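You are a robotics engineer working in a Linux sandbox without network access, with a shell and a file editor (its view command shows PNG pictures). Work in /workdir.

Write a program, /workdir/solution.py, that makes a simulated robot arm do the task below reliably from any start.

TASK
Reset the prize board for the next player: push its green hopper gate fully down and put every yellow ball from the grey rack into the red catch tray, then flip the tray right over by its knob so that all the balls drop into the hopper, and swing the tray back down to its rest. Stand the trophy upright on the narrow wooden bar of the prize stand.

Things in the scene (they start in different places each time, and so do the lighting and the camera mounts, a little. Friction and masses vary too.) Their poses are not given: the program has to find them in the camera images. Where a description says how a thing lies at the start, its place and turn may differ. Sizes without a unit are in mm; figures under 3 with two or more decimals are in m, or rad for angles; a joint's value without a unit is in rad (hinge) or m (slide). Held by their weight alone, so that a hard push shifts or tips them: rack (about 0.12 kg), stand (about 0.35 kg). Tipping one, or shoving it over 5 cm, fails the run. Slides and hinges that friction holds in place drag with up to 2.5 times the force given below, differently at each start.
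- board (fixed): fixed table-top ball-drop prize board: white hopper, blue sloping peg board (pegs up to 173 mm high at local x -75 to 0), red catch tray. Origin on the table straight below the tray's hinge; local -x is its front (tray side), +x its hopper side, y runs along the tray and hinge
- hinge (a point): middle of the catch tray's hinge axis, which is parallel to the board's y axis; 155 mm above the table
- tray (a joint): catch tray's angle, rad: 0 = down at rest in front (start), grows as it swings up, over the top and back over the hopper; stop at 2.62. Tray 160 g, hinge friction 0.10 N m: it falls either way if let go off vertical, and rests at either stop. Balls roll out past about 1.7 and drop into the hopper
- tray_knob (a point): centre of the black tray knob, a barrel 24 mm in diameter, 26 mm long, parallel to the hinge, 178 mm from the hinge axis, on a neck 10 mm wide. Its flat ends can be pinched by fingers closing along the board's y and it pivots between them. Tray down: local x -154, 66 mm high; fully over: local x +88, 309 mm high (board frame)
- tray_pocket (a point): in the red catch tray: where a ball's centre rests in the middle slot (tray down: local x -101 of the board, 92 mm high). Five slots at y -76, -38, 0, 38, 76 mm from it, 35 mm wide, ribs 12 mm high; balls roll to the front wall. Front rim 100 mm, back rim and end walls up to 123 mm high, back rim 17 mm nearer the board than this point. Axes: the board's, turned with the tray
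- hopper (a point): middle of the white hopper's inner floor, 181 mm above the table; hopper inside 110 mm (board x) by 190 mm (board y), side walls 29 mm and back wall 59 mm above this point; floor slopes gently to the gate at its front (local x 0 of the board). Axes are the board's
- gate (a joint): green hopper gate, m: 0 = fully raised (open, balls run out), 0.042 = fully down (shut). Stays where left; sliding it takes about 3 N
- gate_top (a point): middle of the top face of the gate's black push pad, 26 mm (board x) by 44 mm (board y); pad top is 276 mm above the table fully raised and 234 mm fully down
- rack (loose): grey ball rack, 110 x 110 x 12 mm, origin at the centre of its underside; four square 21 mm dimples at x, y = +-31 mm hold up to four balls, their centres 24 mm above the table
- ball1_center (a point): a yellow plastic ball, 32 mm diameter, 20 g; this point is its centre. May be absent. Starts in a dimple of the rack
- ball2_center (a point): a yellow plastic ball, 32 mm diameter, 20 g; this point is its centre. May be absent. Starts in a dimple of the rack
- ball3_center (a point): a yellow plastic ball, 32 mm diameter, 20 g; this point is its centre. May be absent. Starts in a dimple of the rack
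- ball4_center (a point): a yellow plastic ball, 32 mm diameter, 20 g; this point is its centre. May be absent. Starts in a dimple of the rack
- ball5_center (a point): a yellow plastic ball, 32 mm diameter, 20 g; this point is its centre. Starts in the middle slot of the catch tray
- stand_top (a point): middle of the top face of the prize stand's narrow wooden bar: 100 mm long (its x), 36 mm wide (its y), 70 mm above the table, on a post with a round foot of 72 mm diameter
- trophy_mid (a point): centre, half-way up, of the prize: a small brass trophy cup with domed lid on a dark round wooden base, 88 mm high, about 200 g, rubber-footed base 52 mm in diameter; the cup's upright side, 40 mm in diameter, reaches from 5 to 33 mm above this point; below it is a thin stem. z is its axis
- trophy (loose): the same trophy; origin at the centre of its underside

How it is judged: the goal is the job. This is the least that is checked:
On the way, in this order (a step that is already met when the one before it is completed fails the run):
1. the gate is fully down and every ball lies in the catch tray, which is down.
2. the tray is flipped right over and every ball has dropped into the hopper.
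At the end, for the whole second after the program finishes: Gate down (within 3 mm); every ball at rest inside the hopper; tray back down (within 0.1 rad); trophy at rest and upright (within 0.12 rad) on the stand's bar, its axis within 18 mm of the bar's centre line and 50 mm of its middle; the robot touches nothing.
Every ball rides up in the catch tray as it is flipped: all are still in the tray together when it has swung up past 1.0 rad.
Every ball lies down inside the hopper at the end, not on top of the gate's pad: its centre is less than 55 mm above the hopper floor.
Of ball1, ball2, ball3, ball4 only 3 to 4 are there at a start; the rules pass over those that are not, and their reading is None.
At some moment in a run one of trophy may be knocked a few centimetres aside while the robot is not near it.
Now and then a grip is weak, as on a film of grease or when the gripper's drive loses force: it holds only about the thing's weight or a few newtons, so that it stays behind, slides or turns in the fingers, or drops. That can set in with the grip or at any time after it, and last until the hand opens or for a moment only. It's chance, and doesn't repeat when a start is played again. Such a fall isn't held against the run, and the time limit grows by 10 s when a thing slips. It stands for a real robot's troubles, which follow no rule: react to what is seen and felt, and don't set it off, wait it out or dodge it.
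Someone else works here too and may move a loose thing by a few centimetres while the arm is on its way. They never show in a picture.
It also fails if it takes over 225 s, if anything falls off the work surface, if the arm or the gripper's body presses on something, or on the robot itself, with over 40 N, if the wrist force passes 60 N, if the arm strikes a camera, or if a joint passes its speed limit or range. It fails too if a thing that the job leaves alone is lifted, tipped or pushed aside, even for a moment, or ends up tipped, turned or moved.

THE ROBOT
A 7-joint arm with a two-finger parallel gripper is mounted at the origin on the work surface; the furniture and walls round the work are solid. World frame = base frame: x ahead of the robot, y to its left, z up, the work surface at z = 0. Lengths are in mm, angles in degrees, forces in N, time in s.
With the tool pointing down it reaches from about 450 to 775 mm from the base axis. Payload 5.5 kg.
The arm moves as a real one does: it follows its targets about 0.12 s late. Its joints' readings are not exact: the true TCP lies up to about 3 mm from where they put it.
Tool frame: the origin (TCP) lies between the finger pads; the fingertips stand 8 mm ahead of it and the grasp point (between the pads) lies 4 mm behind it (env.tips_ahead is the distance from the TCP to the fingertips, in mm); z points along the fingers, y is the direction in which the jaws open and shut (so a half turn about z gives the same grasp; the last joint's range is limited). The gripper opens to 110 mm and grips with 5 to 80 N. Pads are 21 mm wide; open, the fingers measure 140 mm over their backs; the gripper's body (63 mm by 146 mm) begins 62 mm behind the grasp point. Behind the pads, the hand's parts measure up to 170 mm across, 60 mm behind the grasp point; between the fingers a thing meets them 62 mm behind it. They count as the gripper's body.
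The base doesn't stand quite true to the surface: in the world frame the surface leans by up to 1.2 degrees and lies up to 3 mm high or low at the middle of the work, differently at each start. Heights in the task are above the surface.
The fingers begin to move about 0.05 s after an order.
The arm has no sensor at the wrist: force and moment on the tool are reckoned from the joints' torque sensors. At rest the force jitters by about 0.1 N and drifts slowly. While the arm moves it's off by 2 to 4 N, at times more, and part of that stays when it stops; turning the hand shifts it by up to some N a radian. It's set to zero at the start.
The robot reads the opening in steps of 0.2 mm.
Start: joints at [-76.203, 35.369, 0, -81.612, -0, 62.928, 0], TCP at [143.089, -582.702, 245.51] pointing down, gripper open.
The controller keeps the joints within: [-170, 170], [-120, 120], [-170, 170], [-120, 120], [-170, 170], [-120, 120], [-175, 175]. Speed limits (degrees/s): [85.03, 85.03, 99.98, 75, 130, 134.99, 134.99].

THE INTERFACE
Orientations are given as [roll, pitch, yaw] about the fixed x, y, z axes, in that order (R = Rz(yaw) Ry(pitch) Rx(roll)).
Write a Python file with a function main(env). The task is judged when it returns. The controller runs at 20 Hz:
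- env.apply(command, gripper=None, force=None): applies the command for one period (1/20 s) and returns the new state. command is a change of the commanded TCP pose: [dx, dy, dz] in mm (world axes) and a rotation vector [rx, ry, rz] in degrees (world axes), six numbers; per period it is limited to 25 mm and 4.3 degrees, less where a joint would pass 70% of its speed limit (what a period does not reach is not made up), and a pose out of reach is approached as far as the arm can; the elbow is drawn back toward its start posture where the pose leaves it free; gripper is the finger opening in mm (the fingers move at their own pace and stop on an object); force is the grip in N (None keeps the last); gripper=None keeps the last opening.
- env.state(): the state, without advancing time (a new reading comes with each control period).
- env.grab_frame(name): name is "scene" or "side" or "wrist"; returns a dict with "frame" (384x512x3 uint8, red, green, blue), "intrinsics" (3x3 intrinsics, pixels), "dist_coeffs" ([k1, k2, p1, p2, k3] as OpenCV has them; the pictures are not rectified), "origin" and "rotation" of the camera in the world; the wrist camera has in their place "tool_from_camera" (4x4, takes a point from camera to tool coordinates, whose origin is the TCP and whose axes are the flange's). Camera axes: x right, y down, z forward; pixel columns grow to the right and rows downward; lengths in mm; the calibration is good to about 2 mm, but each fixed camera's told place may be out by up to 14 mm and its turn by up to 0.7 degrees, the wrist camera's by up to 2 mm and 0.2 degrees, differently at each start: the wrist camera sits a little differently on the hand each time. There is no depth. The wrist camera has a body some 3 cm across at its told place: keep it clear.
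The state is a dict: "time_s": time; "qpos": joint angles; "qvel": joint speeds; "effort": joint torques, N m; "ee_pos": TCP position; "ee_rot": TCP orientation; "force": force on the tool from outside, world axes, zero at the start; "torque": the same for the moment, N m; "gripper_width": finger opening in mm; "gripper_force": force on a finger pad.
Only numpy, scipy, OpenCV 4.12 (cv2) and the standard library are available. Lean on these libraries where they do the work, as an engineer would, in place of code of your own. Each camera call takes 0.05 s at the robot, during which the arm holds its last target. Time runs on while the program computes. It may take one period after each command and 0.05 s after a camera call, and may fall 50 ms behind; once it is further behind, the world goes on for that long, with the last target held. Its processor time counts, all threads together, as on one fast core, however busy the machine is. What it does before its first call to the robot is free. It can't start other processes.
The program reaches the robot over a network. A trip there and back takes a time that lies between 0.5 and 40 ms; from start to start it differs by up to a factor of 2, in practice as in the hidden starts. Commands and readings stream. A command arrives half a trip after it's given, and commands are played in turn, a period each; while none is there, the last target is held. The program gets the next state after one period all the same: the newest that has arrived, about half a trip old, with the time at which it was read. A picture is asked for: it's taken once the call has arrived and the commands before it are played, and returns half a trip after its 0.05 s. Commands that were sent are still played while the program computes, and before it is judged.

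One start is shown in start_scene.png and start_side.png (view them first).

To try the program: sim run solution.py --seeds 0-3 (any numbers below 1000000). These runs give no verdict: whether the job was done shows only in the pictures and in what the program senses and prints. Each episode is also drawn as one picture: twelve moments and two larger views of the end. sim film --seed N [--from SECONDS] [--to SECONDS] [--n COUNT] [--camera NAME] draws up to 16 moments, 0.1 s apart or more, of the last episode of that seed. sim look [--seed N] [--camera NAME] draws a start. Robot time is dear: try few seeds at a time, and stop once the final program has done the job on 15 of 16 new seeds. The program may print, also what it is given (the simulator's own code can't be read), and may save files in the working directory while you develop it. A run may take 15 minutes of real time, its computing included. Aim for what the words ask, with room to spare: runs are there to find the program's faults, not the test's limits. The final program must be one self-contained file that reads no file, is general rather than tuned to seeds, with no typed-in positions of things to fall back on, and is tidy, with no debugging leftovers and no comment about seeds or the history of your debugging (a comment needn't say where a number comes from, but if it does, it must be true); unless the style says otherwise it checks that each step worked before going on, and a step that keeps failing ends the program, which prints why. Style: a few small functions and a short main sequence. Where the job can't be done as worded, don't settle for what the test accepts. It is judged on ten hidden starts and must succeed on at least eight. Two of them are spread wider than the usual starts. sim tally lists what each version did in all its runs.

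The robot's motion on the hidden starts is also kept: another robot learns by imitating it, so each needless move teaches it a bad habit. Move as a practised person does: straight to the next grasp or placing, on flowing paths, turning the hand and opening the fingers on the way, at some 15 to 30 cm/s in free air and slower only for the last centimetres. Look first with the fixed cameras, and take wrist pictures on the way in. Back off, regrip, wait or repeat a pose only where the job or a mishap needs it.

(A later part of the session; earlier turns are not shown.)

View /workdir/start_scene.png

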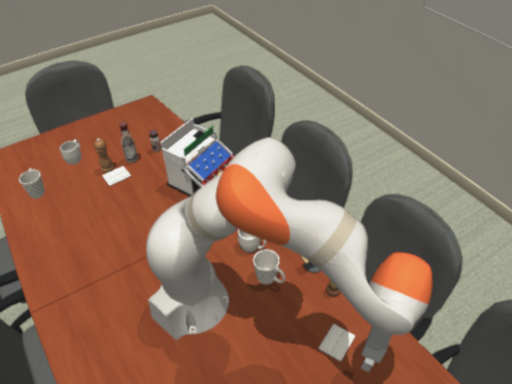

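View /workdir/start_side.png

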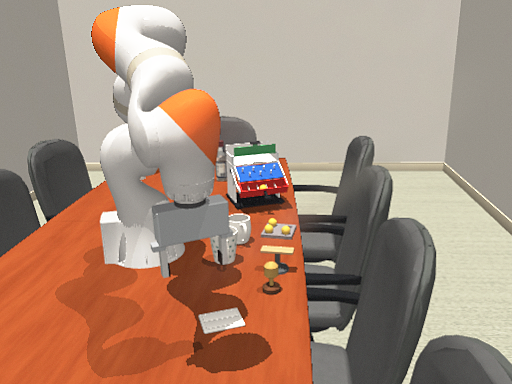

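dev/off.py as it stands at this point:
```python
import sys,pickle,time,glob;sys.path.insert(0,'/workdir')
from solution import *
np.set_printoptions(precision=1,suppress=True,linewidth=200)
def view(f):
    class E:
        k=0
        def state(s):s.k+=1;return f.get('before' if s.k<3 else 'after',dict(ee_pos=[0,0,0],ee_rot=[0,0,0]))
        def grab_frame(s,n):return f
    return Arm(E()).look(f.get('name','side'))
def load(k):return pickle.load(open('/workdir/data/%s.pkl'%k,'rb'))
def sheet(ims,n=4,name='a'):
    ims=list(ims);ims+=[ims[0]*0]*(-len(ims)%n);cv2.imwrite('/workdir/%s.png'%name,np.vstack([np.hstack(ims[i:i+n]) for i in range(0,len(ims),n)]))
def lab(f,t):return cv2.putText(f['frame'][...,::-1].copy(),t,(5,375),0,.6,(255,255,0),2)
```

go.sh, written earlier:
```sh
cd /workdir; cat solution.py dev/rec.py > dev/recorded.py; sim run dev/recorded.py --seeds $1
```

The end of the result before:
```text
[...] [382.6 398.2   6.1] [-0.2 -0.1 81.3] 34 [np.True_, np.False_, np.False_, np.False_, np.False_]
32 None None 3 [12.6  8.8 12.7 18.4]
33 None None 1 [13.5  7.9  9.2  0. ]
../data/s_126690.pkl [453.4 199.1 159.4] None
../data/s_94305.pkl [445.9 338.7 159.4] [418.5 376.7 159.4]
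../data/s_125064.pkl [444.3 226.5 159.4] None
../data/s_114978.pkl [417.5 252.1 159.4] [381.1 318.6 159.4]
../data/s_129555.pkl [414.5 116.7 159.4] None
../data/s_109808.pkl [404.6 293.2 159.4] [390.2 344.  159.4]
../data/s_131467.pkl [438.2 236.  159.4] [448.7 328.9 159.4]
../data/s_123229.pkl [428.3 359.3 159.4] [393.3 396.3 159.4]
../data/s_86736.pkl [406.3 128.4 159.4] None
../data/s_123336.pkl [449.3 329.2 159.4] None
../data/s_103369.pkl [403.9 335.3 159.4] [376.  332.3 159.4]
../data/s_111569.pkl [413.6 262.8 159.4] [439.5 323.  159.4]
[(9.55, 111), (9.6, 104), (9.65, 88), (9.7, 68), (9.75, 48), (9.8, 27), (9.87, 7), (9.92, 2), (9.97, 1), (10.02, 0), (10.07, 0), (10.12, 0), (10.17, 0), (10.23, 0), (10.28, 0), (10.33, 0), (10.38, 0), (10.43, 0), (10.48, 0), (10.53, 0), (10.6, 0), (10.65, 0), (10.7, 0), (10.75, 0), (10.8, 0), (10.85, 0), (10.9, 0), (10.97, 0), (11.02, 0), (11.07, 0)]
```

```bash
cd /workdir; sh dev/go.sh 0
```

```text
seed 0: ran (43.29 s, 0.07 s of it while the program computed)
  peaks (forces smoothed over 0.04 s; joint_speed as a share of its limit): {'wrist_N': 44.07, 'joint_speed': 0.51}
  printed:
    Fit(pos=array([ 398.97, -186.86,  -14.49]), yaw=np.float64(0.25985665999822555), error=np.float64(0.38904791351861695)) Fit(pos=array([ 338.6 , -289.87,  -12.38]), yaw=0.0, error=np.float64(0.7856543732419323)) [[461. 161.  23.]
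     [403. 138.  23.]
     [484. 103.  23.]
     [426.  80.  24.]] [381.05 398.76   4.63] [-0.02 -0.01 81.38]
    gate True 1.809595284619661
    ball 80 [461.4 160.7  26.3] 4
    ball 45 [461.4 160.9  26.4] 4
    ball 80 [461.6 161.6  24.8] 4
    [np.True_, np.True_, np.False_, np.False_, np.False_]
    ball 80 [403.4 137.5  25.9] 3
    ball 45 [403.5 137.8  26.5] 3
    ball 80 [403.6 138.8  24. ] 3
    [np.True_, np.True_, np.True_, np.False_, np.False_]
    ball 80 [484.  103.1  26.1] 2
    ball 45 [484.  103.3  26.3] 2
    ball 80 [484.1 104.2  24.7] 2
    [np.True_, np.True_, np.True_, np.True_, np.False_]
    ball 80 [426.2  79.8  25.8] 1
    ball 45 [426.2  80.1  25.8] 1
    ball 80 [426.1  80.9  24.8] 1
    ball 45 [426.1  80.8  25.3] 1
    [np.True_, np.True_, np.True_, np.True_, np.True_]
    knob 25.894000000000002
    [np.False_, np.False_, np.False_, np.False_, np.False_]
    [381.33 397.73   5.39] [-0.11  0.11 81.25]
    Fit(pos=array([ 344.83, -285.23,  -14.75]), yaw=0.0, error=np.float64(1.3909688238150824)) Fit(pos=array([ 398.97, -186.86,  -14.49]), yaw=np.float64(0.25985665999822555), error=np.float64(0.38904791351861695))
    trophy 38.72
    None
    True [-0.03  0.07  0.83]
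    Fit(pos=array([ 398.81, -186.82,   61.19]), yaw=0.0, error=np.float64(1.5546544820419181))
    rec 100685
seed 0 drawn, picture: /workdir/pics/film_15_0.png
1 run
```

View /workdir/pics/film_15_0.png

```bash
cd /workdir/dev; cat > tr.py <<'E'
from off import *
fr,log=load('r_'+sys.argv[1]);t0,t1=float(sys.argv[2]),float(sys.argv[3]);k=int(sys.argv[4]) if len(sys.argv)>4 else 1
p=np.array([143.09,-582.7,245.51])
for i,(c,g,f,s,n) in enumerate(log):
    p=p+c[:3]
    if t0<=s['time_s']<=t1 and i%k==0:print('%.2f'%s['time_s'],p,s['ee_pos'],'v%3d'%(length(c[:3])*20),'F',s['force'],'w%.1f g%.1f'%(s['gripper_width'],s['gripper_force']),n)
E
cat > sh.py <<'E'
from off import *
fr,log=load('r_'+sys.argv[1]);a,b=(int(x) for x in sys.argv[2:4])
sheet([lab(f,'%d %s %.1f'%(i,f['tag'],f['after']['time_s'])) for i,f in list(enumerate(fr))[a:b]])
E
python3 tr.py 100685 3.5 12 ; python3 tr.py 100685 25 45 2; python3 sh.py 100685 0 40
```

View /workdir/a.png

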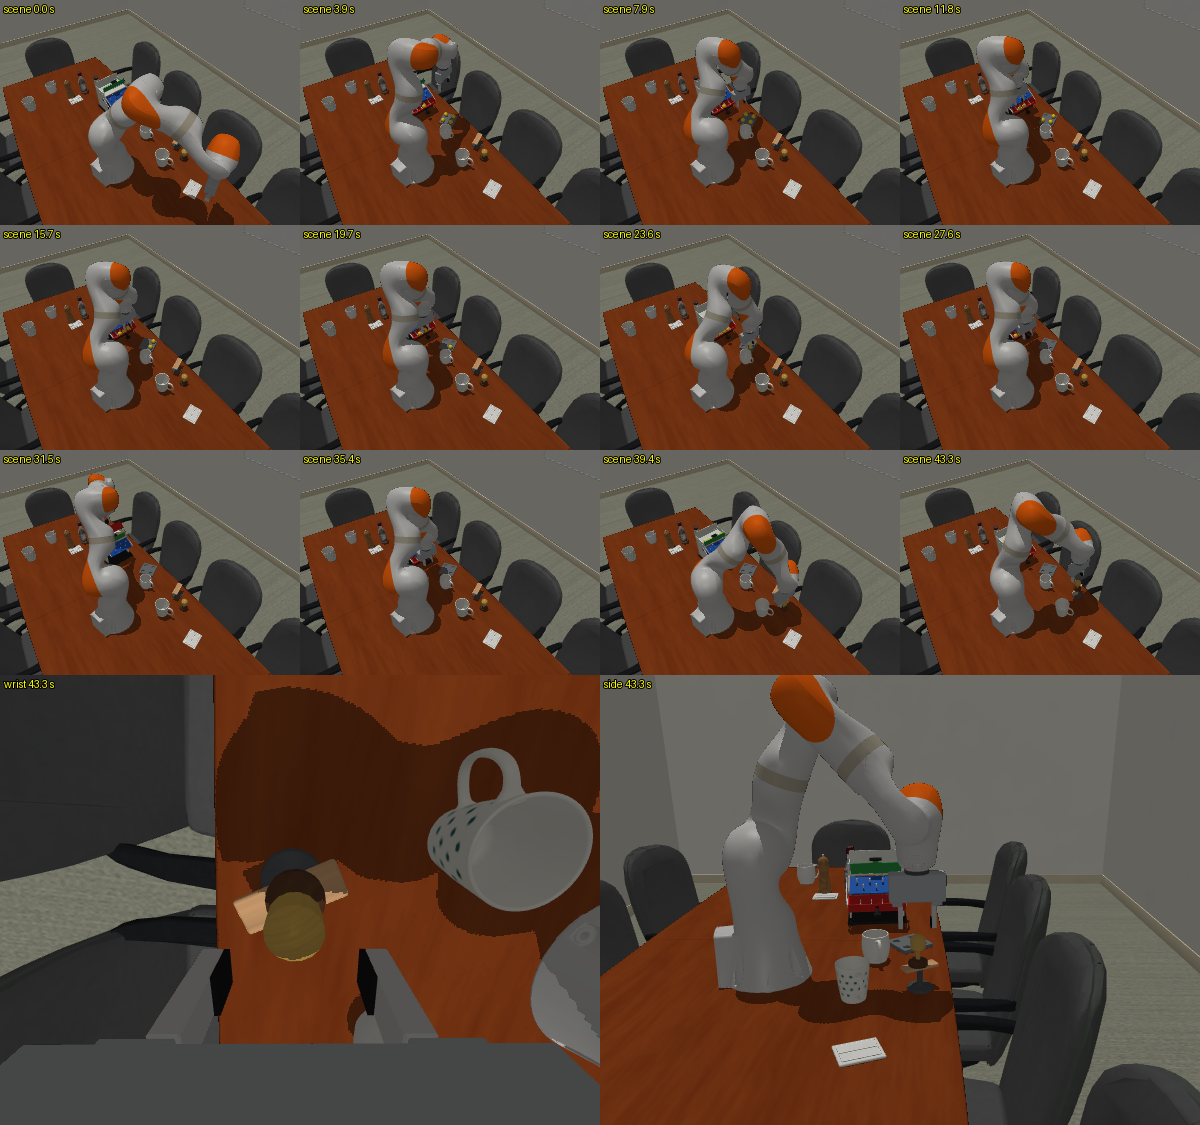

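```text
3.58 [487.8 104.8 310.3] [492.5  86.9 308.7] v264 F [-0.7  1.2 -1.1] w110.6 g0.0 survey/move
3.62 [481.4 116.6 311.4] [491.   93.6 309.3] v268 F [ 1.6 -4.5 -2. ] w110.6 g0.0 survey/move
3.67 [474.7 128.3 312.6] [487.5 102.9 310. ] v269 F [ 0.4 -0.6 -1. ] w110.6 g0.0 survey/move
3.73 [468.1 140.  313.7] [482.5 113.8 311.1] v270 F [ 0.3 -0.8 -1.7] w110.6 g0.0 survey/move
3.77 [461.4 151.7 314.9] [476.5 125.2 312.2] v270 F [ 0.1 -1.5 -0.4] w110.6 g0.0 survey/move
3.83 [454.7 163.3 316. ] [470.1 136.8 313.4] v270 F [-0.1 -0.1 -0.9] w110.6 g0.0 survey/move
3.88 [448.  175.  317.2] [463.5 148.4 314.6] v269 F [-0.5  0.1 -1.3] w110.6 g0.0 survey/move
3.92 [441.3 186.7 318.3] [456.9 160.1 315.7] v269 F [-1.7  0.7 -0.6] w110.6 g0.0 survey/move
3.98 [434.7 198.4 319.5] [450.2 171.7 316.9] v270 F [ 0.1 -0.1 -1.1] w110.6 g0.0 survey/move
4.03 [428.  210.  320.7] [443.6 183.4 318.1] v270 F [ 0.2  1.2 -0.7] w110.6 g0.0 survey/move
4.08 [421.3 221.7 321.8] [436.9 195.1 319.2] v269 F [-0.5 -0.  -0.9] w110.6 g0.0 survey/move
4.19 [416.9 234.4 322.8] [424.2 217.1 321.4] v268 F [-2.   0.8 -1. ] w110.6 g0.0 survey/move
4.24 [413.3 247.3 323.8] [421.4 223.4 321.9] v270 F [ 0.7 -4.6 -0.3] w110.6 g0.0 survey/move
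4.29 [409.7 260.3 324.8] [418.1 232.9 322.7] v270 F [-0.2 -2.  -1.3] w110.6 g0.0 survey/move
4.34 [406.1 273.3 325.8] [414.7 244.4 323.6] v270 F [-1.7 -1.3 -2.1] w110.6 g0.0 survey/move
4.39 [402.5 286.3 326.7] [411.1 256.8 324.5] v269 F [-0.8 -0.4 -1.2] w110.6 g0.0 survey/move
4.51 [399.6 299.4 326.3] [404.1 281.  326.4] v270 F [-1.4 -0.4  0.4] w110.6 g0.0 shut_gate/move
4.56 [396.7 312.6 326. ] [402.5 287.8 326.4] v270 F [ 0.4 -3.1 -1.2] w103.6 g0.0 shut_gate/move
4.61 [393.8 325.8 325.6] [400.3 297.7 326.3] v269 F [-1.6 -1.4 -0.5] w87.6 g0.0 shut_gate/move
4.66 [390.9 338.7 325.2] [397.8 309.5 326.1] v265 F [-0.5 -0.9 -0.9] w68.2 g0.0 shut_gate/move
4.71 [388.3 350.2 324.8] [395.  322.1 325.7] v235 F [ 0.4 -0.   0.7] w47.9 g0.0 shut_gate/move
4.76 [386.1 360.3 324.5] [392.2 334.5 325.4] v205 F [ 0.8  0.2 -2.2] w27.1 g0.0 shut_gate/move
4.81 [384.2 368.8 324.3] [389.5 346.1 325. ] v175 F [-0.3  1.  -0.4] w9.9 g0.0 shut_gate/move
4.86 [382.6 375.9 324. ] [387.2 356.4 324.7] v145 F [-0.3  0.1 -1.5] w3.4 g0.0 shut_gate/move
4.97 [381.5 381.  322.4] [383.3 372.6 324.1] v109 F [-0.6  0.4 -1.5] w0.5 g0.0 shut_gate/move
5.03 [380.8 384.1 319.4] [382.6 376.1 323.6] v 87 F [ 0.5 -1.   0.7] w0.5 g0.0 shut_gate/move
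5.08 [380.6 385.1 315. ] [381.9 379.6 322.1] v 88 F [ 1.  -1.1  1.4] w0.5 g0.0 shut_gate/move
5.12 [380.4 385.8 310.6] [381.2 382.5 319.4] v 89 F [0.8 0.  0.3] w0.5 g0.0 shut_gate/move
5.17 [380.2 386.5 306.2] [380.8 384.2 315.8] v 89 F [-0.1 -0.6  1.4] w0.5 g0.0 shut_gate/move
5.22 [380.  387.3 301.7] [380.5 385.4 311.7] v 89 F [ 1.8 -0.3  1. ] w0.5 g0.0 shut_gate/move
5.28 [379.8 388.  297.3] [380.2 386.2 307.4] v 89 F [ 1.5 -0.7 -0.3] w0.5 g0.0 shut_gate/move
5.33 [379.6 388.7 292.9] [380.1 387.1 303. ] v 89 F [ 1.7  0.3 -2.1] w0.5 g0.0 shut_gate/move
5.38 [379.6 388.8 289.9] [379.9 387.8 298.6] v 59 F [1.7 0.3 0.2] w0.5 g0.0 shut_gate/move
5.42 [379.6 388.8 286.9] [379.7 388.3 294.6] v 59 F [ 1.8 -1.6 -0.5] w0.5 g0.0 shut_gate/move
5.47 [379.6 388.9 283.9] [379.6 388.6 291.1] v 59 F [ 1.8 -0.7 -0.3] w0.5 g0.0 shut_gate/move
5.53 [379.6 388.9 280.9] [379.6 388.8 287.9] v 59 F [ 2.4 -1.6 -0.3] w0.5 g0.0 shut_gate/move
5.58 [379.6 388.9 277.9] [379.7 388.9 284.8] v 59 F [ 2.3 -0.6 -0.6] w0.5 g0.0 shut_gate/move
5.62 [379.6 389.  274.9] [379.6 388.9 281.8] v 59 F [ 1.3 -1.1  2.7] w0.5 g1.8 shut_gate/move
5.67 [379.6 389.  271.9] [379.6 389.  278.9] v 59 F [ 1.9 -2.   3.5] w0.5 g1.8 shut_gate/move
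5.72 [379.6 389.1 268.9] [379.6 389.  275.9] v 59 F [ 3.  -2.3  3.8] w0.5 g1.8 shut_gate/move
5.78 [379.6 389.1 265.9] [379.6 389.  272.9] v 59 F [ 1.4 -1.1  3.3] w0.5 g1.8 shut_gate/move
5.83 [379.6 389.1 262.9] [379.6 389.1 269.9] v 59 F [ 1.4 -0.8  2.9] w0.5 g1.8 shut_gate/move
5.88 [379.6 389.2 259.9] [379.6 389.1 266.9] v 59 F [ 2.7 -1.2  3.1] w0.5 g1.8 shut_gate/move
5.92 [379.6 389.2 256.9] [379.7 389.1 263.9] v 59 F [ 2.4 -2.2  3.1] w0.5 g1.8 shut_gate/move
5.97 [379.6 389.2 253.9] [379.6 389.2 260.9] v 59 F [ 2.1 -1.9  4.1] w0.5 g1.8 shut_gate/move
6.03 [379.6 389.2 252.9] [379.6 389.2 257.9] v 19 F [ 1.8 -0.4  2.5] w0.5 g1.8 shut_gate/move
6.08 [379.6 389.2 251.9] [379.6 389.2 255.4] v 19 F [2.6 0.1 1.8] w0.5 g1.7 shut_gate/move
6.12 [379.6 389.2 250.9] [379.6 389.2 253.7] v 19 F [ 2.6 -0.2  1.6] w0.5 g1.7 shut_gate/move
6.17 [379.6 389.2 249.9] [379.6 389.3 252.5] v 19 F [ 2.8 -0.2  2.6] w0.5 g1.7 shut_gate/move
6.22 [379.6 389.2 248.9] [379.6 389.3 251.4] v 19 F [ 2.8 -1.5  2.3] w0.5 g1.7 shut_gate/move
6.28 [379.6 389.3 247.9] [379.6 389.3 250.3] v 19 F [ 2.9 -0.6  2.4] w0.5 g1.7 shut_gate/move
6.33 [379.6 389.3 246.9] [379.7 389.3 249.3] v 19 F [ 0.6 -2.5 25.1] w0.5 g13.4 shut_gate/move
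6.38 [379.6 389.3 248.4] [379.8 389.4 249.1] v 30 F [-4.7 -8.8 49.1] w0.5 g25.1 shut_gate/move
6.42 [379.6 389.3 252.4] [379.7 389.4 249.2] v 80 F [-4.1 -7.9 37.2] w0.5 g19.3 shut_gate/move
6.47 [379.6 389.3 258.9] [379.6 389.3 250. ] v130 F [ 2.6  0.4 -3.2] w0.5 g0.0 shut_gate/move
6.53 [379.6 389.3 267.9] [379.5 389.2 252.9] v180 F [ 2.3 -1.  -4.2] w0.5 g0.0 shut_gate/move
6.58 [380.  387.9 274.8] [379.5 389.1 258.5] v141 F [ 2.   0.5 -2.5] w0.5 g0.0 load_tray/pick_ball/move
6.62 [381.  385.3 279.6] [379.7 388.8 265.5] v111 F [ 1.1  0.4 -0.3] w7.3 g0.0 load_tray/pick_ball/move
6.67 [382.4 381.5 282.3] [380.2 387.7 272. ] v 98 F [0.9 1.8 0.3] w23.2 g0.0 load_tray/pick_ball/move
6.72 [384.2 376.4 282.9] [381.1 385.5 277.1] v108 F [2.1 1.5 0.1] w39.9 g0.0 load_tray/pick_ball/move
6.78 [386.4 370.2 281.3] [382.3 382.  280.2] v136 F [0.5 1.2 0.7] w46.5 g0.0 load_tray/pick_ball/move
6.83 [389.1 362.8 277.6] [384.  377.3 281.3] v174 F [1.4 1.4 0.9] w48.6 g0.0 load_tray/pick_ball/move
6.88 [392.1 354.2 271.6] [386.2 371.4 280.4] v217 F [0.8 2.3 1.6] w49.6 g0.0 load_tray/pick_ball/move
6.92 [395.6 344.6 263.4] [388.8 364.4 277.2] v261 F [1.3 1.5 1.9] w49.9 g0.0 load_tray/pick_ball/move
6.97 [399.1 334.8 254.9] [391.8 356.2 271.9] v269 F [0.9 1.5 1.8] w49.9 g0.0 load_tray/pick_ball/move
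7.03 [402.6 325.  246.3] [395.  347.2 264.9] v269 F [ 1.9 -1.1 -0.8] w50.1 g0.0 load_tray/pick_ball/move
7.08 [406.2 315.2 237.7] [398.5 337.7 256.9] v269 F [2.  0.5 0.8] w50.1 g0.0 load_tray/pick_ball/move
7.12 [409.7 305.4 229.1] [401.9 328.  248.6] v269 F [1.5 0.5 1.3] w50.1 g0.0 load_tray/pick_ball/move
7.17 [413.2 295.5 220.5] [405.4 318.2 240.1] v269 F [ 2.1  0.4 -0.5] w50.1 g0.0 load_tray/pick_ball/move
7.22 [416.7 285.7 212. ] [408.9 308.4 231.6] v269 F [ 2.2 -0.7 -0.6] w50.1 g0.0 load_tray/pick_ball/move
7.28 [420.2 275.9 203.4] [412.5 298.6 223. ] v269 F [ 2.8 -0.6 -0.5] w50.1 g0.0 load_tray/pick_ball/move
7.33 [423.7 266.1 194.8] [416.  288.8 214.4] v269 F [ 1.5 -1.  -0.9] w50.1 g0.0 load_tray/pick_ball/move
7.38 [427.3 256.3 186.2] [419.5 279.  205.8] v269 F [ 2.1 -0.2  0.2] w50.1 g0.0 load_tray/pick_ball/move
7.42 [430.8 246.5 177.6] [423.  269.1 197.3] v269 F [ 1.7 -0.1 -1.6] w50.1 g0.0 load_tray/pick_ball/move
7.47 [434.3 236.7 169.1] [426.5 259.3 188.7] v269 F [ 3.  -0.2 -0.4] w50.1 g0.0 load_tray/pick_ball/move
7.53 [437.8 226.9 160.5] [430.  249.5 180.1] v269 F [ 2.8 -0.   0.2] w50.1 g0.0 load_tray/pick_ball/move
7.58 [441.3 217.1 151.9] [433.6 239.7 171.6] v269 F [ 2.1  0.1 -1. ] w50.1 g0.0 load_tray/pick_ball/move
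7.62 [444.9 207.2 143.3] [437.1 229.9 163. ] v269 F [ 2.2  0.4 -1.3] w50.1 g0.0 load_tray/pick_ball/move
7.74 [448.5 197.1 135.2] [443.4 211.2 146.9] v269 F [ 2.1 -0.2 -1. ] w50.1 g0.0 load_tray/pick_ball/move
7.79 [451.9 187.4 127.5] [445.4 206.1 142.4] v256 F [1.3 3.1 1.1] w50.1 g0.0 load_tray/pick_ball/move
7.84 [454.9 178.9 120.8] [448.2 198.7 136.4] v224 F [1.9 0.9 1.1] w50.1 g0.0 load_tray/pick_ball/move
7.96 [457.4 171.8 112. ] [453.7 182.4 123.7] v231 F [ 0.5 -2.3 -0.2] w50.1 g0.0 load_tray/pick_ball/move
8.01 [459.3 166.7 101.8] [455.2 178.4 119.4] v231 F [1.3 1.1 3. ] w50.1 g0.0 load_tray/pick_ball/move
8.06 [460.3 163.9  91.5] [457.2 173.5 112.6] v215 F [ 3.1 -0.6  1.8] w50.1 g0.0 load_tray/pick_ball/move
8.11 [460.8 162.5  82.6] [458.8 169.  103.9] v180 F [ 3.  -1.5  0.3] w50.1 g0.0 load_tray/pick_ball/move
8.22 [461.1 161.9  76.1] [460.3 163.4  86.4] v130 F [ 0.7 -1.5 -0.3] w50.1 g0.0 load_tray/pick_ball/move
8.28 [461.1 161.9  71.6] [460.7 162.7  82.3] v 90 F [ 1.7 -0.8  1.4] w50.1 g0.0 load_tray/pick_ball/move
8.32 [461.2 161.9  67.1] [461.  162.3  77.6] v 90 F [ 1.6 -2.2  1.4] w50.1 g0.0 load_tray/pick_ball/move
8.38 [461.2 161.8  62.6] [461.1 162.   73. ] v 89 F [ 1.5 -1.4 -0.3] w50.1 g0.0 load_tray/pick_ball/move
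8.43 [461.3 161.8  58.1] [461.2 161.9  68.4] v 89 F [ 1.7 -0.8  0.1] w50.1 g0.0 load_tray/pick_ball/move
8.47 [461.3 161.8  53.6] [461.2 161.9  63.9] v 89 F [ 2.9 -1.  -0.2] w50.1 g0.0 load_tray/pick_ball/move
8.53 [461.3 161.8  49.1] [461.3 161.8  59.4] v 89 F [ 2.1 -1.  -0.4] w50.1 g0.0 load_tray/pick_ball/move
8.57 [461.4 161.7  44.6] [461.3 161.8  54.9] v 89 F [ 1.8 -0.7 -0.3] w50.1 g0.0 load_tray/pick_ball/move
8.62 [461.4 161.7  40.1] [461.4 161.8  50.4] v 89 F [ 1.5 -1.5 -0.8] w50.1 g0.0 load_tray/pick_ball/move
8.68 [461.5 161.7  35.6] [461.4 161.7  45.9] v 89 F [ 2.  -0.9 -0.1] w50.1 g0.0 load_tray/pick_ball/move
8.72 [461.5 161.7  31.1] [461.4 161.7  41.4] v 90 F [ 2.2 -0.7  0.2] w50.1 g0.0 load_tray/pick_ball/move
8.78 [461.5 161.6  27.8] [461.5 161.7  36.9] v 64 F [ 2.9 -0.7 -0.7] w50.1 g0.0 load_tray/pick_ball/move
8.82 [461.6 161.6  26.1] [461.5 161.7  32.8] v 34 F [ 1.9 -0.  -1.3] w50.1 g0.0 load_tray/pick_ball/move
8.88 [461.6 161.6  25.8] [461.5 161.6  29.6] v  6 F [ 1.9 -0.1 -1.6] w50.1 g0.0 load_tray/pick_ball/move
8.93 [461.6 161.6  25.8] [461.4 161.6  27.5] v  0 F [ 2.1 -0.6 -0.6] w50.1 g0.0 load_tray/pick_ball/settle/hold
8.97 [461.6 161.6  25.8] [461.5 161.6  26.5] v  0 F [ 1.7 -1.8 -0.4] w50.1 g0.0 load_tray/pick_ball/settle/hold
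9.03 [461.6 161.6  25.8] [461.5 161.6  26. ] v  0 F [ 1.  -1.7 -0.1] w50.1 g0.0 load_tray/pick_ball/grip/hold
9.07 [461.6 161.6  25.8] [461.5 161.6  25.9] v  0 F [ 1.  -1.8  0.1] w43.1 g0.0 load_tray/pick_ball/grip/hold
9.12 [461.6 161.6  25.8] [461.6 161.6  25.8] v  0 F [ 1.1 -1.7  0.3] w31.2 g15.1 load_tray/pick_ball/grip/hold
9.18 [461.6 161.6  25.8] [461.6 161.6  25.8] v  0 F [ 1.2 -1.7  0.4] w31.0 g15.0 load_tray/pick_ball/grip/hold
9.22 [461.6 161.6  28.3] [461.6 161.6  25.8] v 50 F [ 1.1 -1.9 -0.4] w31.0 g15.0 load_tray/pick_ball/move
9.28 [461.6 161.6  33.3] [461.5 161.6  26.5] v100 F [ 1.1 -1.2 -1. ] w31.0 g15.0 load_tray/pick_ball/move
9.32 [461.6 161.6  40.8] [461.4 161.6  28.8] v150 F [ 1.8 -0.6 -2.7] w31.0 g15.0 load_tray/pick_ball/move
9.38 [461.6 161.6  50.8] [461.4 161.6  33.3] v200 F [ 2.5 -0.5 -4.1] w31.0 g15.0 load_tray/pick_ball/move
9.43 [461.6 161.6  63.3] [461.4 161.6  40.2] v250 F [ 0.5 -1.4 -4.3] w31.0 g15.0 load_tray/pick_ball/move
9.47 [461.6 161.6  74.3] [461.4 161.6  49.4] v221 F [ 3.3 -1.9 -3.3] w31.0 g15.0 load_tray/pick_ball/move
9.53 [461.6 161.6  83.9] [461.6 161.6  60.1] v191 F [ 2.4 -1.  -1.1] w31.0 g15.0 load_tray/pick_ball/move
9.57 [459.9 163.3  92.7] [461.7 161.7  70.6] v181 F [ 1.3 -0.7  0.1] w31.0 g15.0 load_tray/drop_ball/move
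9.62 [456.7 166.8 100.6] [461.3 162.2  80.5] v184 F [ 3.7 -1.5 -0.5] w31.0 g15.0 load_tray/drop_ball/move
9.68 [451.8 171.8 107.6] [459.8 163.7  89.5] v198 F [ 3.2 -4.   0.2] w31.0 g15.0 load_tray/drop_ball/move
9.72 [445.3 178.6 113.6] [456.9 166.8  97.7] v221 F [ 4.7 -3.4 -0.4] w31.0 g15.0 load_tray/drop_ball/move
9.78 [437.3 187.  118.4] [452.5 171.4 104.9] v251 F [ 3.6 -3.7 -0.1] w31.0 g15.0 load_tray/drop_ball/move
9.82 [428.5 196.2 122.7] [446.5 177.8 111.2] v270 F [ 4.1 -2.6  0.4] w31.0 g15.0 load_tray/drop_ball/move
9.88 [419.6 205.5 126.9] [439.2 185.5 116.5] v270 F [ 3.1 -2.7  0. ] w31.0 g15.0 load_tray/drop_ball/move
9.93 [410.8 214.8 131.1] [430.9 194.2 121.2] v270 F [ 3.  -2.   0.6] w31.0 g15.0 load_tray/drop_ball/move
9.97 [401.9 224.  135.3] [422.3 203.2 125.6] v270 F [ 1.8 -2.2 -0.5] w31.0 g15.0 load_tray/drop_ball/move
10.03 [393.  233.3 139.5] [413.5 212.4 129.8] v270 F [ 1.4 -0.  -2. ] w31.0 g15.0 load_tray/drop_ball/move
10.07 [384.2 242.6 143.7] [404.7 221.6 134.1] v270 F [ 2.7 -0.3 -1.4] w31.0 g15.0 load_tray/drop_ball/move
10.12 [375.3 251.8 147.9] [395.9 230.9 138.3] v270 F [ 3.8  0.5 -0.9] w31.0 g15.0 load_tray/drop_ball/move
10.18 [366.4 261.1 152.1] [387.  240.1 142.5] v270 F [ 2.8 -2.4 -1.9] w31.0 g15.0 load_tray/drop_ball/move
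10.22 [358.2 269.7 156.1] [378.1 249.4 146.7] v250 F [ 2.4 -1.7 -1.5] w31.0 g15.0 load_tray/drop_ball/move
10.28 [350.9 277.3 159.5] [369.5 258.5 150.8] v220 F [ 2.4 -2.1 -1. ] w31.0 g15.0 load_tray/drop_ball/move
10.32 [344.7 283.9 162.5] [361.3 267.  154.7] v190 F [1.4 0.5 0.4] w31.0 g15.0 load_tray/drop_ball/move
10.38 [339.4 289.4 165. ] [353.9 274.8 158.2] v160 F [ 1.4  0.9 -0.7] w31.0 g15.0 load_tray/drop_ball/move
10.43 [335.3 293.7 165.6] [347.3 281.5 161.3] v120 F [1.8 0.5 0.1] w31.0 g15.0 load_tray/drop_ball/move
10.47 [332.3 296.8 164.5] [341.8 287.2 163.5] v 87 F [1.9 1.3 0.1] w31.0 g15.0 load_tray/drop_ball/move
10.53 [330.7 298.5 161.6] [337.4 291.8 164.4] v 74 F [ 0.1 -0.2  0.6] w31.0 g15.0 load_tray/drop_ball/move
10.57 [330.3 298.9 157.1] [334.2 295.2 163.7] v 89 F [1.  0.1 1.3] w31.0 g15.0 load_tray/drop_ball/move
10.62 [330.  299.3 152.7] [332.1 297.3 161.4] v 90 F [ 1.6 -0.2  1.5] w31.0 g15.0 load_tray/drop_ball/move
10.68 [329.6 299.6 148.2] [331.  298.4 157.8] v 89 F [ 2.  -0.8  0.2] w31.0 g15.0 load_tray/drop_ball/move
10.72 [329.3 300.  143.7] [330.3 299.  153.7] v 90 F [ 1.7 -0.5  1.2] w31.0 g15.0 load_tray/drop_ball/move
10.78 [328.9 300.3 139.3] [329.9 299.5 149.4] v 89 F [ 1.2 -0.4  0.5] w31.0 g15.0 load_tray/drop_ball/move
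10.82 [328.6 300.7 134.8] [329.5 299.9 145. ] v 90 F [ 1.7 -1.   0.7] w31.0 g15.0 load_tray/drop_ball/move
10.88 [328.3 301.1 130.3] [329.1 300.3 140.6] v 89 F [ 1.2 -0.1 -0.1] w31.0 g15.0 load_tray/drop_ball/move
10.93 [328.  301.3 126.9] [328.7 300.6 136.1] v 68 F [ 1.5 -0.5 -1.6] w31.0 g15.0 load_tray/drop_ball/move
10.97 [327.9 301.5 125. ] [328.4 300.9 132. ] v 38 F [ 2.7 -0.7 -1.9] w31.0 g15.0 load_tray/drop_ball/move
11.03 [327.8 301.5 124.5] [328.1 301.2 128.7] v  9 F [ 2.3 -0.8 -2. ] w31.0 g15.0 load_tray/drop_ball/move
11.07 [327.8 301.5 124.5] [327.9 301.3 126.4] v  0 F [ 1.3 -0.8 -2.3] w31.0 g15.0 load_tray/drop_ball/settle/hold
11.12 [327.8 301.5 124.5] [327.8 301.4 125.3] v  0 F [ 1.3 -1.4 -1.8] w31.0 g15.0 load_tray/drop_ball/settle/hold
11.18 [327.8 301.5 124.5] [327.8 301.5 124.8] v  0 F [ 1.1 -1.4 -1.6] w31.0 g15.0 load_tray/drop_ball/release/hold
11.22 [327.8 301.5 124.5] [327.8 301.5 124.6] v  0 F [ 1.3 -1.3 -1.3] w36.5 g0.0 load_tray/drop_ball/release/hold
11.28 [327.8 301.5 127. ] [327.8 301.5 124.6] v 50 F [ 0.7 -1.3 -2.2] w40.2 g0.0 load_tray/drop_ball/move
11.32 [327.8 301.5 132. ] [327.8 301.5 125.3] v 99 F [ 0.8 -1.5 -3.7] w41.4 g0.0 load_tray/drop_ball/move
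11.38 [327.8 301.5 139.5] [327.7 301.4 127.6] v149 F [ 1.1 -1.1 -3.3] w41.9 g0.0 load_tray/drop_ball/move
< truncated lines 150-176 >
....5 -1.  -1.3] w48.6 g0.0 flip_tray/move
26.71 [413.1 271.6 168. ] [429.8 279.3 170. ] v201 F [4.2 0.7 0.5] w49.9 g0.0 flip_tray/move
26.81 [392.8 262.1 158.8] [414.8 272.4 167.6] v240 F [ 3.8 -0.2  1. ] w50.1 g0.0 flip_tray/move
26.91 [376.6 254.6 150.9] [396.1 263.7 160. ] v180 F [ 2.2  0.2 -0.5] w50.1 g0.0 flip_tray/move
27.01 [365.3 249.4 145.4] [379.6 256.1 152.2] v120 F [ 1.9 -0.8 -0.8] w50.1 g0.0 flip_tray/move
27.18 [357.7 245.8 133.5] [365.2 249.4 144.5] v160 F [3.4 0.8 2.1] w50.1 g0.0 flip_tray/move
27.27 [355.7 244.8 114. ] [359.3 246.6 134. ] v207 F [ 2.  -1.1  1.1] w50.1 g0.0 flip_tray/move
27.38 [357.3 245.5  97. ] [356.7 245.4 116.7] v154 F [ 2.3 -1.4  0. ] w50.1 g0.0 flip_tray/move
27.48 [357.8 245.7  87.2] [357.2 245.5 100.4] v 90 F [ 0.9  0.1 -0.7] w50.1 g0.0 flip_tray/move
27.57 [357.8 245.7  78.2] [357.6 245.6  89. ] v 90 F [1.5 0.  0.4] w50.1 g0.0 flip_tray/move
27.68 [357.8 245.7  70.2] [357.8 245.7  79.6] v 69 F [ 1.9 -0.6 -0.8] w50.1 g0.0 flip_tray/move
27.77 [357.8 245.7  67.7] [357.8 245.7  72. ] v  9 F [ 1.1 -1.5 -1.6] w50.1 g0.0 flip_tray/move
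27.88 [357.8 245.7  67.7] [357.7 245.6  68.5] v  0 F [ 1.1 -0.2 -0.5] w50.1 g0.0 flip_tray/settle/hold
27.98 [357.8 245.7  67.7] [357.8 245.6  67.8] v  0 F [ 0.4 -0.3 -0. ] w43.1 g0.0 flip_tray/grip/hold
28.07 [357.8 245.7  67.7] [359.  245.5  67.8] v  0 F [23.3 -9.7 -6.4] w25.9 g12.0 flip_tray/grip/hold
28.18 [357.7 245.2  68.5] [359.  245.4  67.9] v 17 F [19.6 -7.8 -6.6] w25.9 g12.0 flip_tray/swing
28.27 [357.4 243.1  72.3] [358.9 244.9  68.8] v 53 F [20.  -7.6 -7.7] w25.9 g12.0 flip_tray/swing
28.38 [356.8 239.5  79.5] [358.6 243.   72.3] v 88 F [21.6 -7.1 -8. ] w25.9 g12.0 flip_tray/swing
28.48 [356.1 234.9  90.1] [358.1 239.7  79. ] v124 F [21.3 -7.4 -8.2] w25.9 g12.0 flip_tray/swing
28.57 [355.3 230.  104.3] [357.4 235.4  89.2] v160 F [22.3 -7.8 -8.7] w25.9 g12.0 flip_tray/swing
28.68 [354.6 225.5 122.4] [356.8 230.6 102.9] v195 F [21.9 -6.3 -8. ] w25.9 g12.0 flip_tray/swing
28.77 [354.1 222.9 141.8] [356.2 226.3 120.3] v195 F [22.3 -6.5 -6.8] w25.9 g12.0 flip_tray/swing
28.88 [354.  222.3 161.3] [355.8 223.5 139.3] v195 F [22.9 -7.6 -4.8] w25.9 g12.0 flip_tray/swing
28.98 [354.2 223.9 180.8] [355.7 222.8 158.8] v195 F [24.  -6.5 -5.8] w25.9 g12.0 flip_tray/swing
29.07 [354.8 227.7 200. ] [355.9 224.2 178.2] v195 F [24.9 -5.6 -5.1] w25.9 g12.0 flip_tray/swing
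29.18 [355.6 233.4 218.7] [356.4 227.6 197.4] v195 F [24.4 -5.  -5.9] w25.9 g12.0 flip_tray/swing
29.27 [356.8 241.2 236.6] [357.2 233.  216.1] v195 F [25.7 -4.3 -5.7] w25.9 g12.0 flip_tray/swing
29.38 [358.2 250.8 253.5] [358.3 240.4 234.1] v195 F [24.8 -5.1 -6.1] w25.9 g12.0 flip_tray/swing
29.48 [359.9 262.3 269.3] [359.7 249.7 251.1] v195 F [25.8 -6.1 -5.1] w25.9 g12.0 flip_tray/swing
29.57 [361.9 275.4 283.7] [361.3 260.8 267. ] v195 F [23.5 -5.6 -4.5] w25.9 g12.0 flip_tray/swing
29.68 [364.1 289.9 296.6] [363.2 273.5 281.6] v195 F [24.  -6.6 -3.8] w25.9 g12.0 flip_tray/swing
29.77 [366.6 305.8 307.8] [365.3 287.8 294.6] v195 F [20.9 -6.4 -3. ] w25.9 g12.0 flip_tray/swing
29.88 [369.2 322.8 317.1] [367.6 303.3 306. ] v195 F [19.7 -5.5 -2.1] w25.9 g12.0 flip_tray/swing
29.98 [371.9 340.7 324.5] [370.1 320.1 315.6] v195 F [19.8 -7.1 -0.9] w25.9 g12.0 flip_tray/swing
30.07 [374.8 359.3 329.9] [372.7 337.8 323.3] v195 F [17.3 -7.6  0.4] w25.9 g12.0 flip_tray/swing
30.18 [377.7 378.3 333.1] [375.5 356.2 329. ] v195 F [16.2 -6.2  1. ] w25.9 g12.0 flip_tray/swing
30.27 [380.6 397.2 334.3] [378.3 375.2 332.6] v187 F [14.2 -6.2  0.5] w25.9 g12.0 flip_tray/swing
30.38 [383.2 414.3 333.5] [381.1 393.9 334. ] v169 F [13.6 -4.3 -0.5] w25.9 g12.0 flip_tray/swing
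30.48 [385.6 429.6 331.4] [383.6 411.3 333.6] v150 F [12.2 -4.7 -0.1] w25.9 g12.0 flip_tray/swing
30.57 [387.6 442.8 328.4] [385.9 426.7 331.7] v132 F [10.6 -4.8 -0. ] w25.9 g12.0 flip_tray/swing
30.68 [389.4 454.  325. ] [387.9 440.2 328.9] v114 F [10.1 -3.7  0.7] w25.9 g12.0 flip_tray/swing
30.77 [390.8 463.3 321.6] [389.6 451.8 325.5] v 95 F [10.  -4.   0.1] w25.9 g12.0 flip_tray/swing
30.88 [391.9 470.7 318.4] [391.1 461.4 322.1] v 76 F [ 8.5 -4.8  0.9] w25.9 g12.0 flip_tray/swing
30.98 [392.8 476.3 315.7] [392.2 469.1 319. ] v 57 F [ 8.3 -3.8  0.2] w25.9 g12.0 flip_tray/swing
31.07 [393.4 480.1 313.7] [393.1 475.  316.2] v 38 F [ 7.2 -3.3  0.3] w25.9 g12.0 flip_tray/swing
31.18 [393.7 481.9 312.7] [393.6 479.  314.2] v 15 F [ 8.6 -2.6  0.6] w25.9 g12.0 flip_tray/swing
31.27 [393.7 481.9 312.7] [394.  481.1 313.1] v  0 F [ 8.9 -3.  -0.4] w25.9 g12.0 flip_tray/hold
31.38 [393.7 481.9 312.7] [394.  481.6 312.8] v  0 F [ 8.3 -3.7 -0.4] w25.9 g12.0 flip_tray/hold
31.48 [393.7 481.9 312.7] [394.  481.7 312.8] v  0 F [ 8.3 -3.8 -0.4] w25.9 g12.0 flip_tray/hold
31.57 [393.7 481.9 312.7] [394.  481.7 312.7] v  0 F [ 7.9 -3.5 -1.2] w25.9 g12.0 flip_tray/hold
31.68 [393.7 481.9 312.7] [394.1 481.7 312.7] v  0 F [ 8.  -3.3 -1.2] w25.9 g12.0 flip_tray/hold
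31.77 [393.3 479.6 314. ] [394.  481.6 312.8] v 35 F [ 9.2 -0.6 -3. ] w25.9 g12.0 flip_tray/swing
31.88 [392.5 474.1 316.8] [393.8 479.5 313.9] v 71 F [11.1  0.6 -4. ] w25.9 g12.0 flip_tray/swing
31.98 [391.1 465.3 320.8] [393.  474.4 316.5] v106 F [10.7  1.1 -3.7] w25.9 g12.0 flip_tray/swing
32.08 [389.2 452.9 325.4] [391.8 466.1 320.3] v142 F [11.6  1.  -2.8] w25.9 g12.0 flip_tray/swing
32.17 [386.7 436.8 329.9] [390.  454.3 324.8] v177 F [11.4  1.3 -1.3] w25.9 g12.0 flip_tray/swing
32.27 [383.8 417.8 333.1] [387.7 438.8 329.3] v195 F [12.9  1.9 -0.1] w25.9 g12.0 flip_tray/swing
32.38 [380.8 398.5 334.3] [385.  420.5 332.7] v195 F [13.4  1.   0.8] w25.9 g12.0 flip_tray/swing
32.48 [377.8 379.2 333.2] [382.2 401.4 334.1] v195 F [14.  -0.6 -0.7] w25.9 g12.0 flip_tray/swing
32.58 [374.9 360.1 330. ] [379.4 382.1 333.4] v195 F [16.2 -0.6 -0.3] w25.9 g12.0 flip_tray/swing
32.67 [372.  341.5 324.8] [376.5 363.  330.6] v195 F [16.8  0.1  1.1] w25.9 g12.0 flip_tray/swing
32.77 [369.3 323.6 317.5] [373.8 344.4 325.6] v195 F [18.4 -1.   1.4] w25.9 g12.0 flip_tray/swing
32.88 [366.7 306.5 308.2] [371.1 326.4 318.6] v195 F [19.  -1.6  0.7] w25.9 g12.0 flip_tray/swing
32.98 [364.3 290.6 297.1] [368.6 309.3 309.7] v195 F [21.5 -1.3  2.8] w25.9 g12.0 flip_tray/swing
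33.08 [362.  276.  284.3] [366.2 293.3 298.9] v195 F [23.  -2.   2.2] w25.9 g12.0 flip_tray/swing
33.17 [360.  262.8 270. ] [364.  278.5 286.4] v195 F [23.7 -3.7  3. ] w25.9 g12.0 flip_tray/swing
33.27 [358.3 251.3 254.3] [362.  265.2 272.3] v195 F [24.6 -3.2  1.7] w25.9 g12.0 flip_tray/swing
33.38 [356.8 241.6 237.4] [360.3 253.5 256.8] v195 F [24.  -2.2  3.1] w25.9 g12.0 flip_tray/swing
33.48 [355.7 233.7 219.5] [358.8 243.5 240.1] v195 F [22.8 -2.8  1.7] w25.9 g12.0 flip_tray/swing
33.58 [354.8 227.9 200.9] [357.6 235.5 222.4] v195 F [23.2 -4.2  1. ] w25.9 g12.0 flip_tray/swing
33.67 [354.2 224.1 181.7] [356.7 229.4 203.9] v195 F [23.4 -3.3  1.5] w25.9 g12.0 flip_tray/swing
33.77 [354.  222.4 162.4] [356.1 225.3 184.9] v193 F [21.9 -2.7  2. ] w25.9 g12.0 flip_tray/swing
33.88 [354.1 222.7 144.4] [355.8 223.4 165.7] v174 F [21.3 -1.7  2.3] w25.9 g12.0 flip_tray/swing
33.98 [354.4 224.5 128.4] [355.8 223.4 147.7] v156 F [20.1 -0.5 -0.1] w25.9 g12.0 flip_tray/swing
34.08 [354.9 227.2 114.4] [356.  225.  131.5] v138 F [18.5  2.8  2.1] w25.9 g12.0 flip_tray/swing
34.17 [355.4 230.6 102.4] [356.4 227.6 117.2] v119 F [18.8  2.8  2.5] w25.9 g12.0 flip_tray/swing
34.27 [356.  234.   92.4] [356.9 230.8 104.9] v101 F [18.2  3.6  3.2] w25.9 g12.0 flip_tray/swing
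34.38 [356.5 237.3  84.3] [357.4 234.2  94.6] v 82 F [18.3  2.8  3.3] w25.9 g12.0 flip_tray/swing
34.48 [356.9 240.2  78.1] [357.8 237.5  86.2] v 63 F [15.9  3.8  4.9] w25.9 g12.0 flip_tray/swing
34.58 [357.3 242.4  73.7] [358.2 240.4  79.7] v 44 F [16.1  4.   5.4] w25.9 g12.0 flip_tray/swing
34.67 [357.5 243.8  71.1] [358.6 242.7  75.1] v 23 F [15.5  6.   6.9] w25.9 g12.0 flip_tray/swing
34.77 [357.5 243.9  70.8] [358.8 244.1  72.3] v  0 F [16.1  4.8  5.6] w25.9 g12.0 flip_tray/settle/hold
34.88 [357.5 243.9  70.8] [358.9 244.6  71.4] v  0 F [15.9  4.5  6.1] w25.9 g12.0 flip_tray/settle/hold
34.98 [357.5 243.9  70.8] [358.9 244.6  71.3] v  0 F [16.3  3.6  5.7] w25.9 g12.0 flip_tray/settle/hold
35.08 [357.5 243.9  70.8] [359.  244.6  71.2] v  0 F [16.9  2.7  5.2] w25.9 g12.0 flip_tray/settle/hold
35.17 [357.5 243.9  70.8] [359.  244.6  71.2] v  0 F [17.1  2.6  5. ] w25.9 g12.0 flip_tray/settle/hold
35.27 [357.5 243.9  70.8] [359.  244.6  71.2] v  0 F [16.8  2.7  5. ] w25.9 g12.0 flip_tray/release/hold
35.38 [357.5 244.   73.3] [357.6 244.   70.9] v 50 F [ 2.6 -1.3 -1.2] w43.8 g0.0 flip_tray/move
35.48 [357.5 244.2  85.8] [357.4 243.9  73.9] v150 F [ 2.  -1.5 -3.4] w49.1 g0.0 flip_tray/move
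35.58 [357.5 244.6 108.3] [357.4 244.1  85.2] v250 F [ 1.4 -1.3 -3.6] w49.9 g0.0 flip_tray/move
35.67 [357.6 245.1 134.4] [357.5 244.6 105.8] v253 F [ 2.2 -0.8 -2.1] w50.1 g0.0 flip_tray/move
35.77 [357.6 245.4 155.2] [357.8 245.2 130.2] v193 F [ 2.1 -1.2  0.4] w50.1 g0.0 flip_tray/move
35.94 [360.  240.2 170.2] [358.  245.  155.8] v155 F [ 1.3  0.4 -1.7] w56.9 g0.0 place_trophy/move
36.04 [365.3 227.8 178.8] [360.  240.2 167.8] v169 F [1.9 1.2 0.4] w68.5 g0.0 place_trophy/move
36.14 [373.5 208.6 180.6] [365.1 228.8 176.8] v225 F [1.5 2.4 0.7] w69.7 g0.0 place_trophy/move
36.24 [383.9 184.4 176.5] [373.  210.8 179.4] v270 F [1.  0.9 0.6] w69.9 g0.0 place_trophy/move
36.34 [394.3 159.9 172.1] [382.8 187.9 176.8] v270 F [ 0.7 -1.1 -0.5] w69.9 g0.0 place_trophy/move
36.44 [404.7 135.4 167.6] [393.1 163.7 172.7] v270 F [1.1 0.8 0.2] w69.9 g0.0 place_trophy/move
36.54 [412.9 110.3 164. ] [403.5 139.2 168.3] v265 F [ 3.2 -0.5  0.1] w69.9 g0.0 place_trophy/move
36.64 [414.4  83.3 163.2] [411.1 113.8 164.9] v270 F [ 2.4  0.1 -1.7] w69.9 g0.0 place_trophy/move
36.74 [415.9  56.4 162.3] [414.2  87.2 163.4] v270 F [ 2.4 -0.4 -2.3] w69.9 g0.0 place_trophy/move
36.84 [417.4  29.4 161.5] [416.   60.4 162.5] v269 F [ 3.2 -0.  -0.5] w69.9 g0.0 place_trophy/move
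36.94 [418.9   2.5 160.6] [417.6  33.4 161.6] v270 F [ 1.7  0.7 -0. ] w69.9 g0.0 place_trophy/move
37.04 [420.4 -24.4 159.8] [419.    6.5 160.8] v269 F [ 2.4 -0.2 -1.3] w69.9 g0.0 place_trophy/move
37.14 [421.8 -51.4 158.9] [420.5 -20.4 159.9] v270 F [ 2.1 -1.1  0.3] w69.9 g0.0 place_trophy/move
37.24 [420.9 -77.9 158.3] [422.  -47.3 159.1] v263 F [ 2.3 -1.7 -0.6] w69.9 g0.0 place_trophy/move
37.34 [ 411.7 -103.1  158.1] [420.5 -73.8 158.4] v270 F [ 5.1 -1.1 -1.1] w69.9 g0.0 place_trophy/move
37.44 [ 401.9 -128.3  158.1] [413.  -99.5 158.2] v270 F [ 3.2 -0.4 -0.8] w69.9 g0.0 place_trophy/move
37.54 [ 392.  -153.4  158. ] [ 403.6 -124.7  158.1] v270 F [ 2.6 -0.1 -1. ] w69.9 g0.0 place_trophy/move
37.64 [ 382.2 -178.6  157.9] [ 393.8 -149.9  158. ] v270 F [ 1.6 -0.1  0.1] w69.9 g0.0 place_trophy/move
37.74 [ 372.3 -203.7  157.9] [ 384.  -175.   157.9] v270 F [ 2.4 -0.8  0.9] w69.9 g0.0 place_trophy/move
37.84 [ 362.5 -228.8  157.8] [ 374.2 -200.1  157.9] v270 F [ 2.6 -0.8 -0.8] w69.9 g0.0 place_trophy/move
38.01 [ 353.4 -252.8  155.4] [ 359.9 -236.1  157.8] v252 F [ 0.9 -0.7  0.9] w69.9 g0.0 place_trophy/move
38.11 [ 347.2 -271.7  145.1] [ 354.5 -250.9  154.9] v214 F [ 2.8 -0.4  0.8] w69.9 g0.0 place_trophy/move
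38.21 [ 344.6 -282.1  132.7] [ 348.8 -268.4  146.2] v144 F [ 2.9 -3.3  0.7] w69.9 g0.0 place_trophy/move
38.38 [ 343.8 -286.9  114.3] [ 344.8 -282.2  131.4] v208 F [ 2.5 -0.8  3.3] w69.9 g0.0 place_trophy/move
38.48 [ 344.3 -286.1   92.6] [ 344.4 -285.9  115.9] v202 F [ 2.3 -0.9  0.3] w69.9 g0.0 place_trophy/move
38.58 [ 344.8 -285.3   77.2] [ 344.4 -286.1   96.1] v136 F [ 2.  -1.4 -0.9] w69.9 g0.0 place_trophy/move
38.67 [ 344.8 -285.3   68.2] [ 344.6 -285.5   80.5] v 90 F [ 2.1  1.6 -1.6] w69.9 g0.0 place_trophy/move
38.77 [ 344.8 -285.3   59.2] [ 344.7 -285.3   69.9] v 90 F [ 2.  -1.8 -0.7] w69.9 g0.0 place_trophy/move
38.88 [ 344.8 -285.2   50.2] [ 344.8 -285.3   60.6] v 90 F [ 2.8 -0.7  0.1] w69.9 g0.0 place_trophy/move
38.98 [ 344.8 -285.2   44.8] [ 344.8 -285.3   51.9] v 39 F [ 2.1  0.3 -0.7] w69.9 g0.0 place_trophy/move
39.08 [ 344.8 -285.2   44.3] [ 344.8 -285.2   46.3] v  0 F [ 1.1  0.7 -0.6] w69.9 g0.0 place_trophy/settle/hold
39.17 [ 344.8 -285.2   44.3] [ 344.8 -285.2   44.6] v  0 F [1.4 1.4 0. ] w69.9 g0.0 place_trophy/grip/hold
39.27 [ 344.8 -285.2   44.3] [ 344.8 -285.2   44.3] v  0 F [1.2 0.9 0.2] w47.2 g0.0 place_trophy/grip/hold
39.38 [ 344.8 -285.2   44.3] [ 344.8 -285.2   44.3] v  0 F [0.9 1.2 1.9] w38.7 g29.9 place_trophy/grip/hold
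39.48 [ 344.8 -285.2   51.8] [ 344.8 -285.1   45. ] v 99 F [ 0.9  1.  -4.1] w38.7 g30.0 place_trophy/move
39.58 [ 344.8 -285.2   69.3] [ 344.7 -285.1   51.8] v200 F [ 2.5  0.9 -5.4] w38.7 g30.0 place_trophy/move
39.67 [ 344.8 -285.2   94.1] [ 344.7 -285.1   67.9] v247 F [ 1.1 -0.2 -4.1] w38.7 g30.0 place_trophy/move
39.77 [ 344.8 -285.2  114.4] [ 344.9 -285.3   90.3] v187 F [ 1.3 -0.7 -1.7] w38.7 g30.0 place_trophy/move
39.94 [ 348.  -279.4  129.8] [ 345.3 -284.7  115. ] v166 F [ 1.8 -1.9 -5.5] w38.7 g30.0 place_trophy/move
40.04 [ 355.3 -266.2  139.7] [ 348.1 -279.4  127.4] v190 F [ 1.  -2.2 -2.9] w38.7 g30.0 place_trophy/move
40.14 [ 366.2 -246.3  143.1] [ 354.9 -267.4  137.5] v244 F [ 1.1 -2.9 -0.5] w38.7 g30.0 place_trophy/move
40.24 [ 378.5 -224.   141.7] [ 365.2 -248.8  141.7] v240 F [ 1.7 -3.  -0.7] w38.7 g30.0 place_trophy/move
40.34 [ 387.9 -206.9  140.7] [ 376.8 -227.8  141.7] v180 F [ 2.5 -0.2 -1.8] w38.7 g30.0 place_trophy/move
40.44 [ 394.5 -195.   140. ] [ 386.4 -210.1  140.8] v120 F [ 1.3  1.7 -1.3] w38.7 g30.0 place_trophy/move
40.61 [ 397.6 -189.4  134.4] [ 394.5 -195.   139.4] v 83 F [ 2.7  0.3 -1.4] w38.7 g30.0 place_trophy/move
40.71 [ 398.5 -187.8  125.6] [ 397.  -190.5  134.7] v 89 F [ 1.2 -0.3 -0.7] w38.7 g30.0 place_trophy/move
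40.81 [ 399.  -186.8  120.1] [ 398.3 -188.2  126.9] v 31 F [ 2.1  0.8 -2.9] w38.7 g30.0 place_trophy/move
40.91 [ 399.  -186.8  118.1] [ 398.7 -187.1  121.3] v 19 F [ 0.5 -0.5 -2. ] w38.7 g30.0 place_trophy/press/move
41.01 [ 399.  -186.8  116.1] [ 398.9 -186.8  118.5] v 19 F [ 1.1 -0.6 -1.3] w38.7 g30.0 place_trophy/press/move
41.11 [ 399.  -186.8  114.1] [ 398.9 -186.8  116.4] v 19 F [ 2.  -0.3 -1.8] w38.7 g30.0 place_trophy/press/move
41.21 [ 399.  -186.8  113.1] [ 399.3 -187.   114.7] v  0 F [ 4.   0.2 35.9] w38.7 g29.8 place_trophy/release/hold
41.31 [ 399.  -186.8  115.6] [ 399.  -186.8  113.4] v 50 F [ 2.6 -0.9 -1. ] w60.0 g0.0 place_trophy/move
41.41 [ 399.  -186.8  128.1] [ 398.9 -186.7  116.2] v149 F [ 2.5  0.3 -2.6] w68.7 g0.0 place_trophy/move
41.51 [ 399.  -186.8  148.9] [ 398.8 -186.7  127.5] v217 F [ 0.6  0.1 -4.1] w69.9 g0.0 place_trophy/move
41.61 [ 399.  -186.8  166.2] [ 399.1 -186.8  145.8] v157 F [ 3.  -0.5 -1. ] w69.9 g0.0 place_trophy/move
41.71 [ 399.  -186.8  177.4] [ 399.2 -186.9  163. ] v 97 F [ 1.7  0.2 -0.1] w69.9 g0.0 place_trophy/move
41.81 [ 399.  -186.8  182.7] [ 399.2 -186.9  175. ] v 37 F [ 2.2 -0.6 -0.2] w69.9 g0.0 place_trophy/move
```

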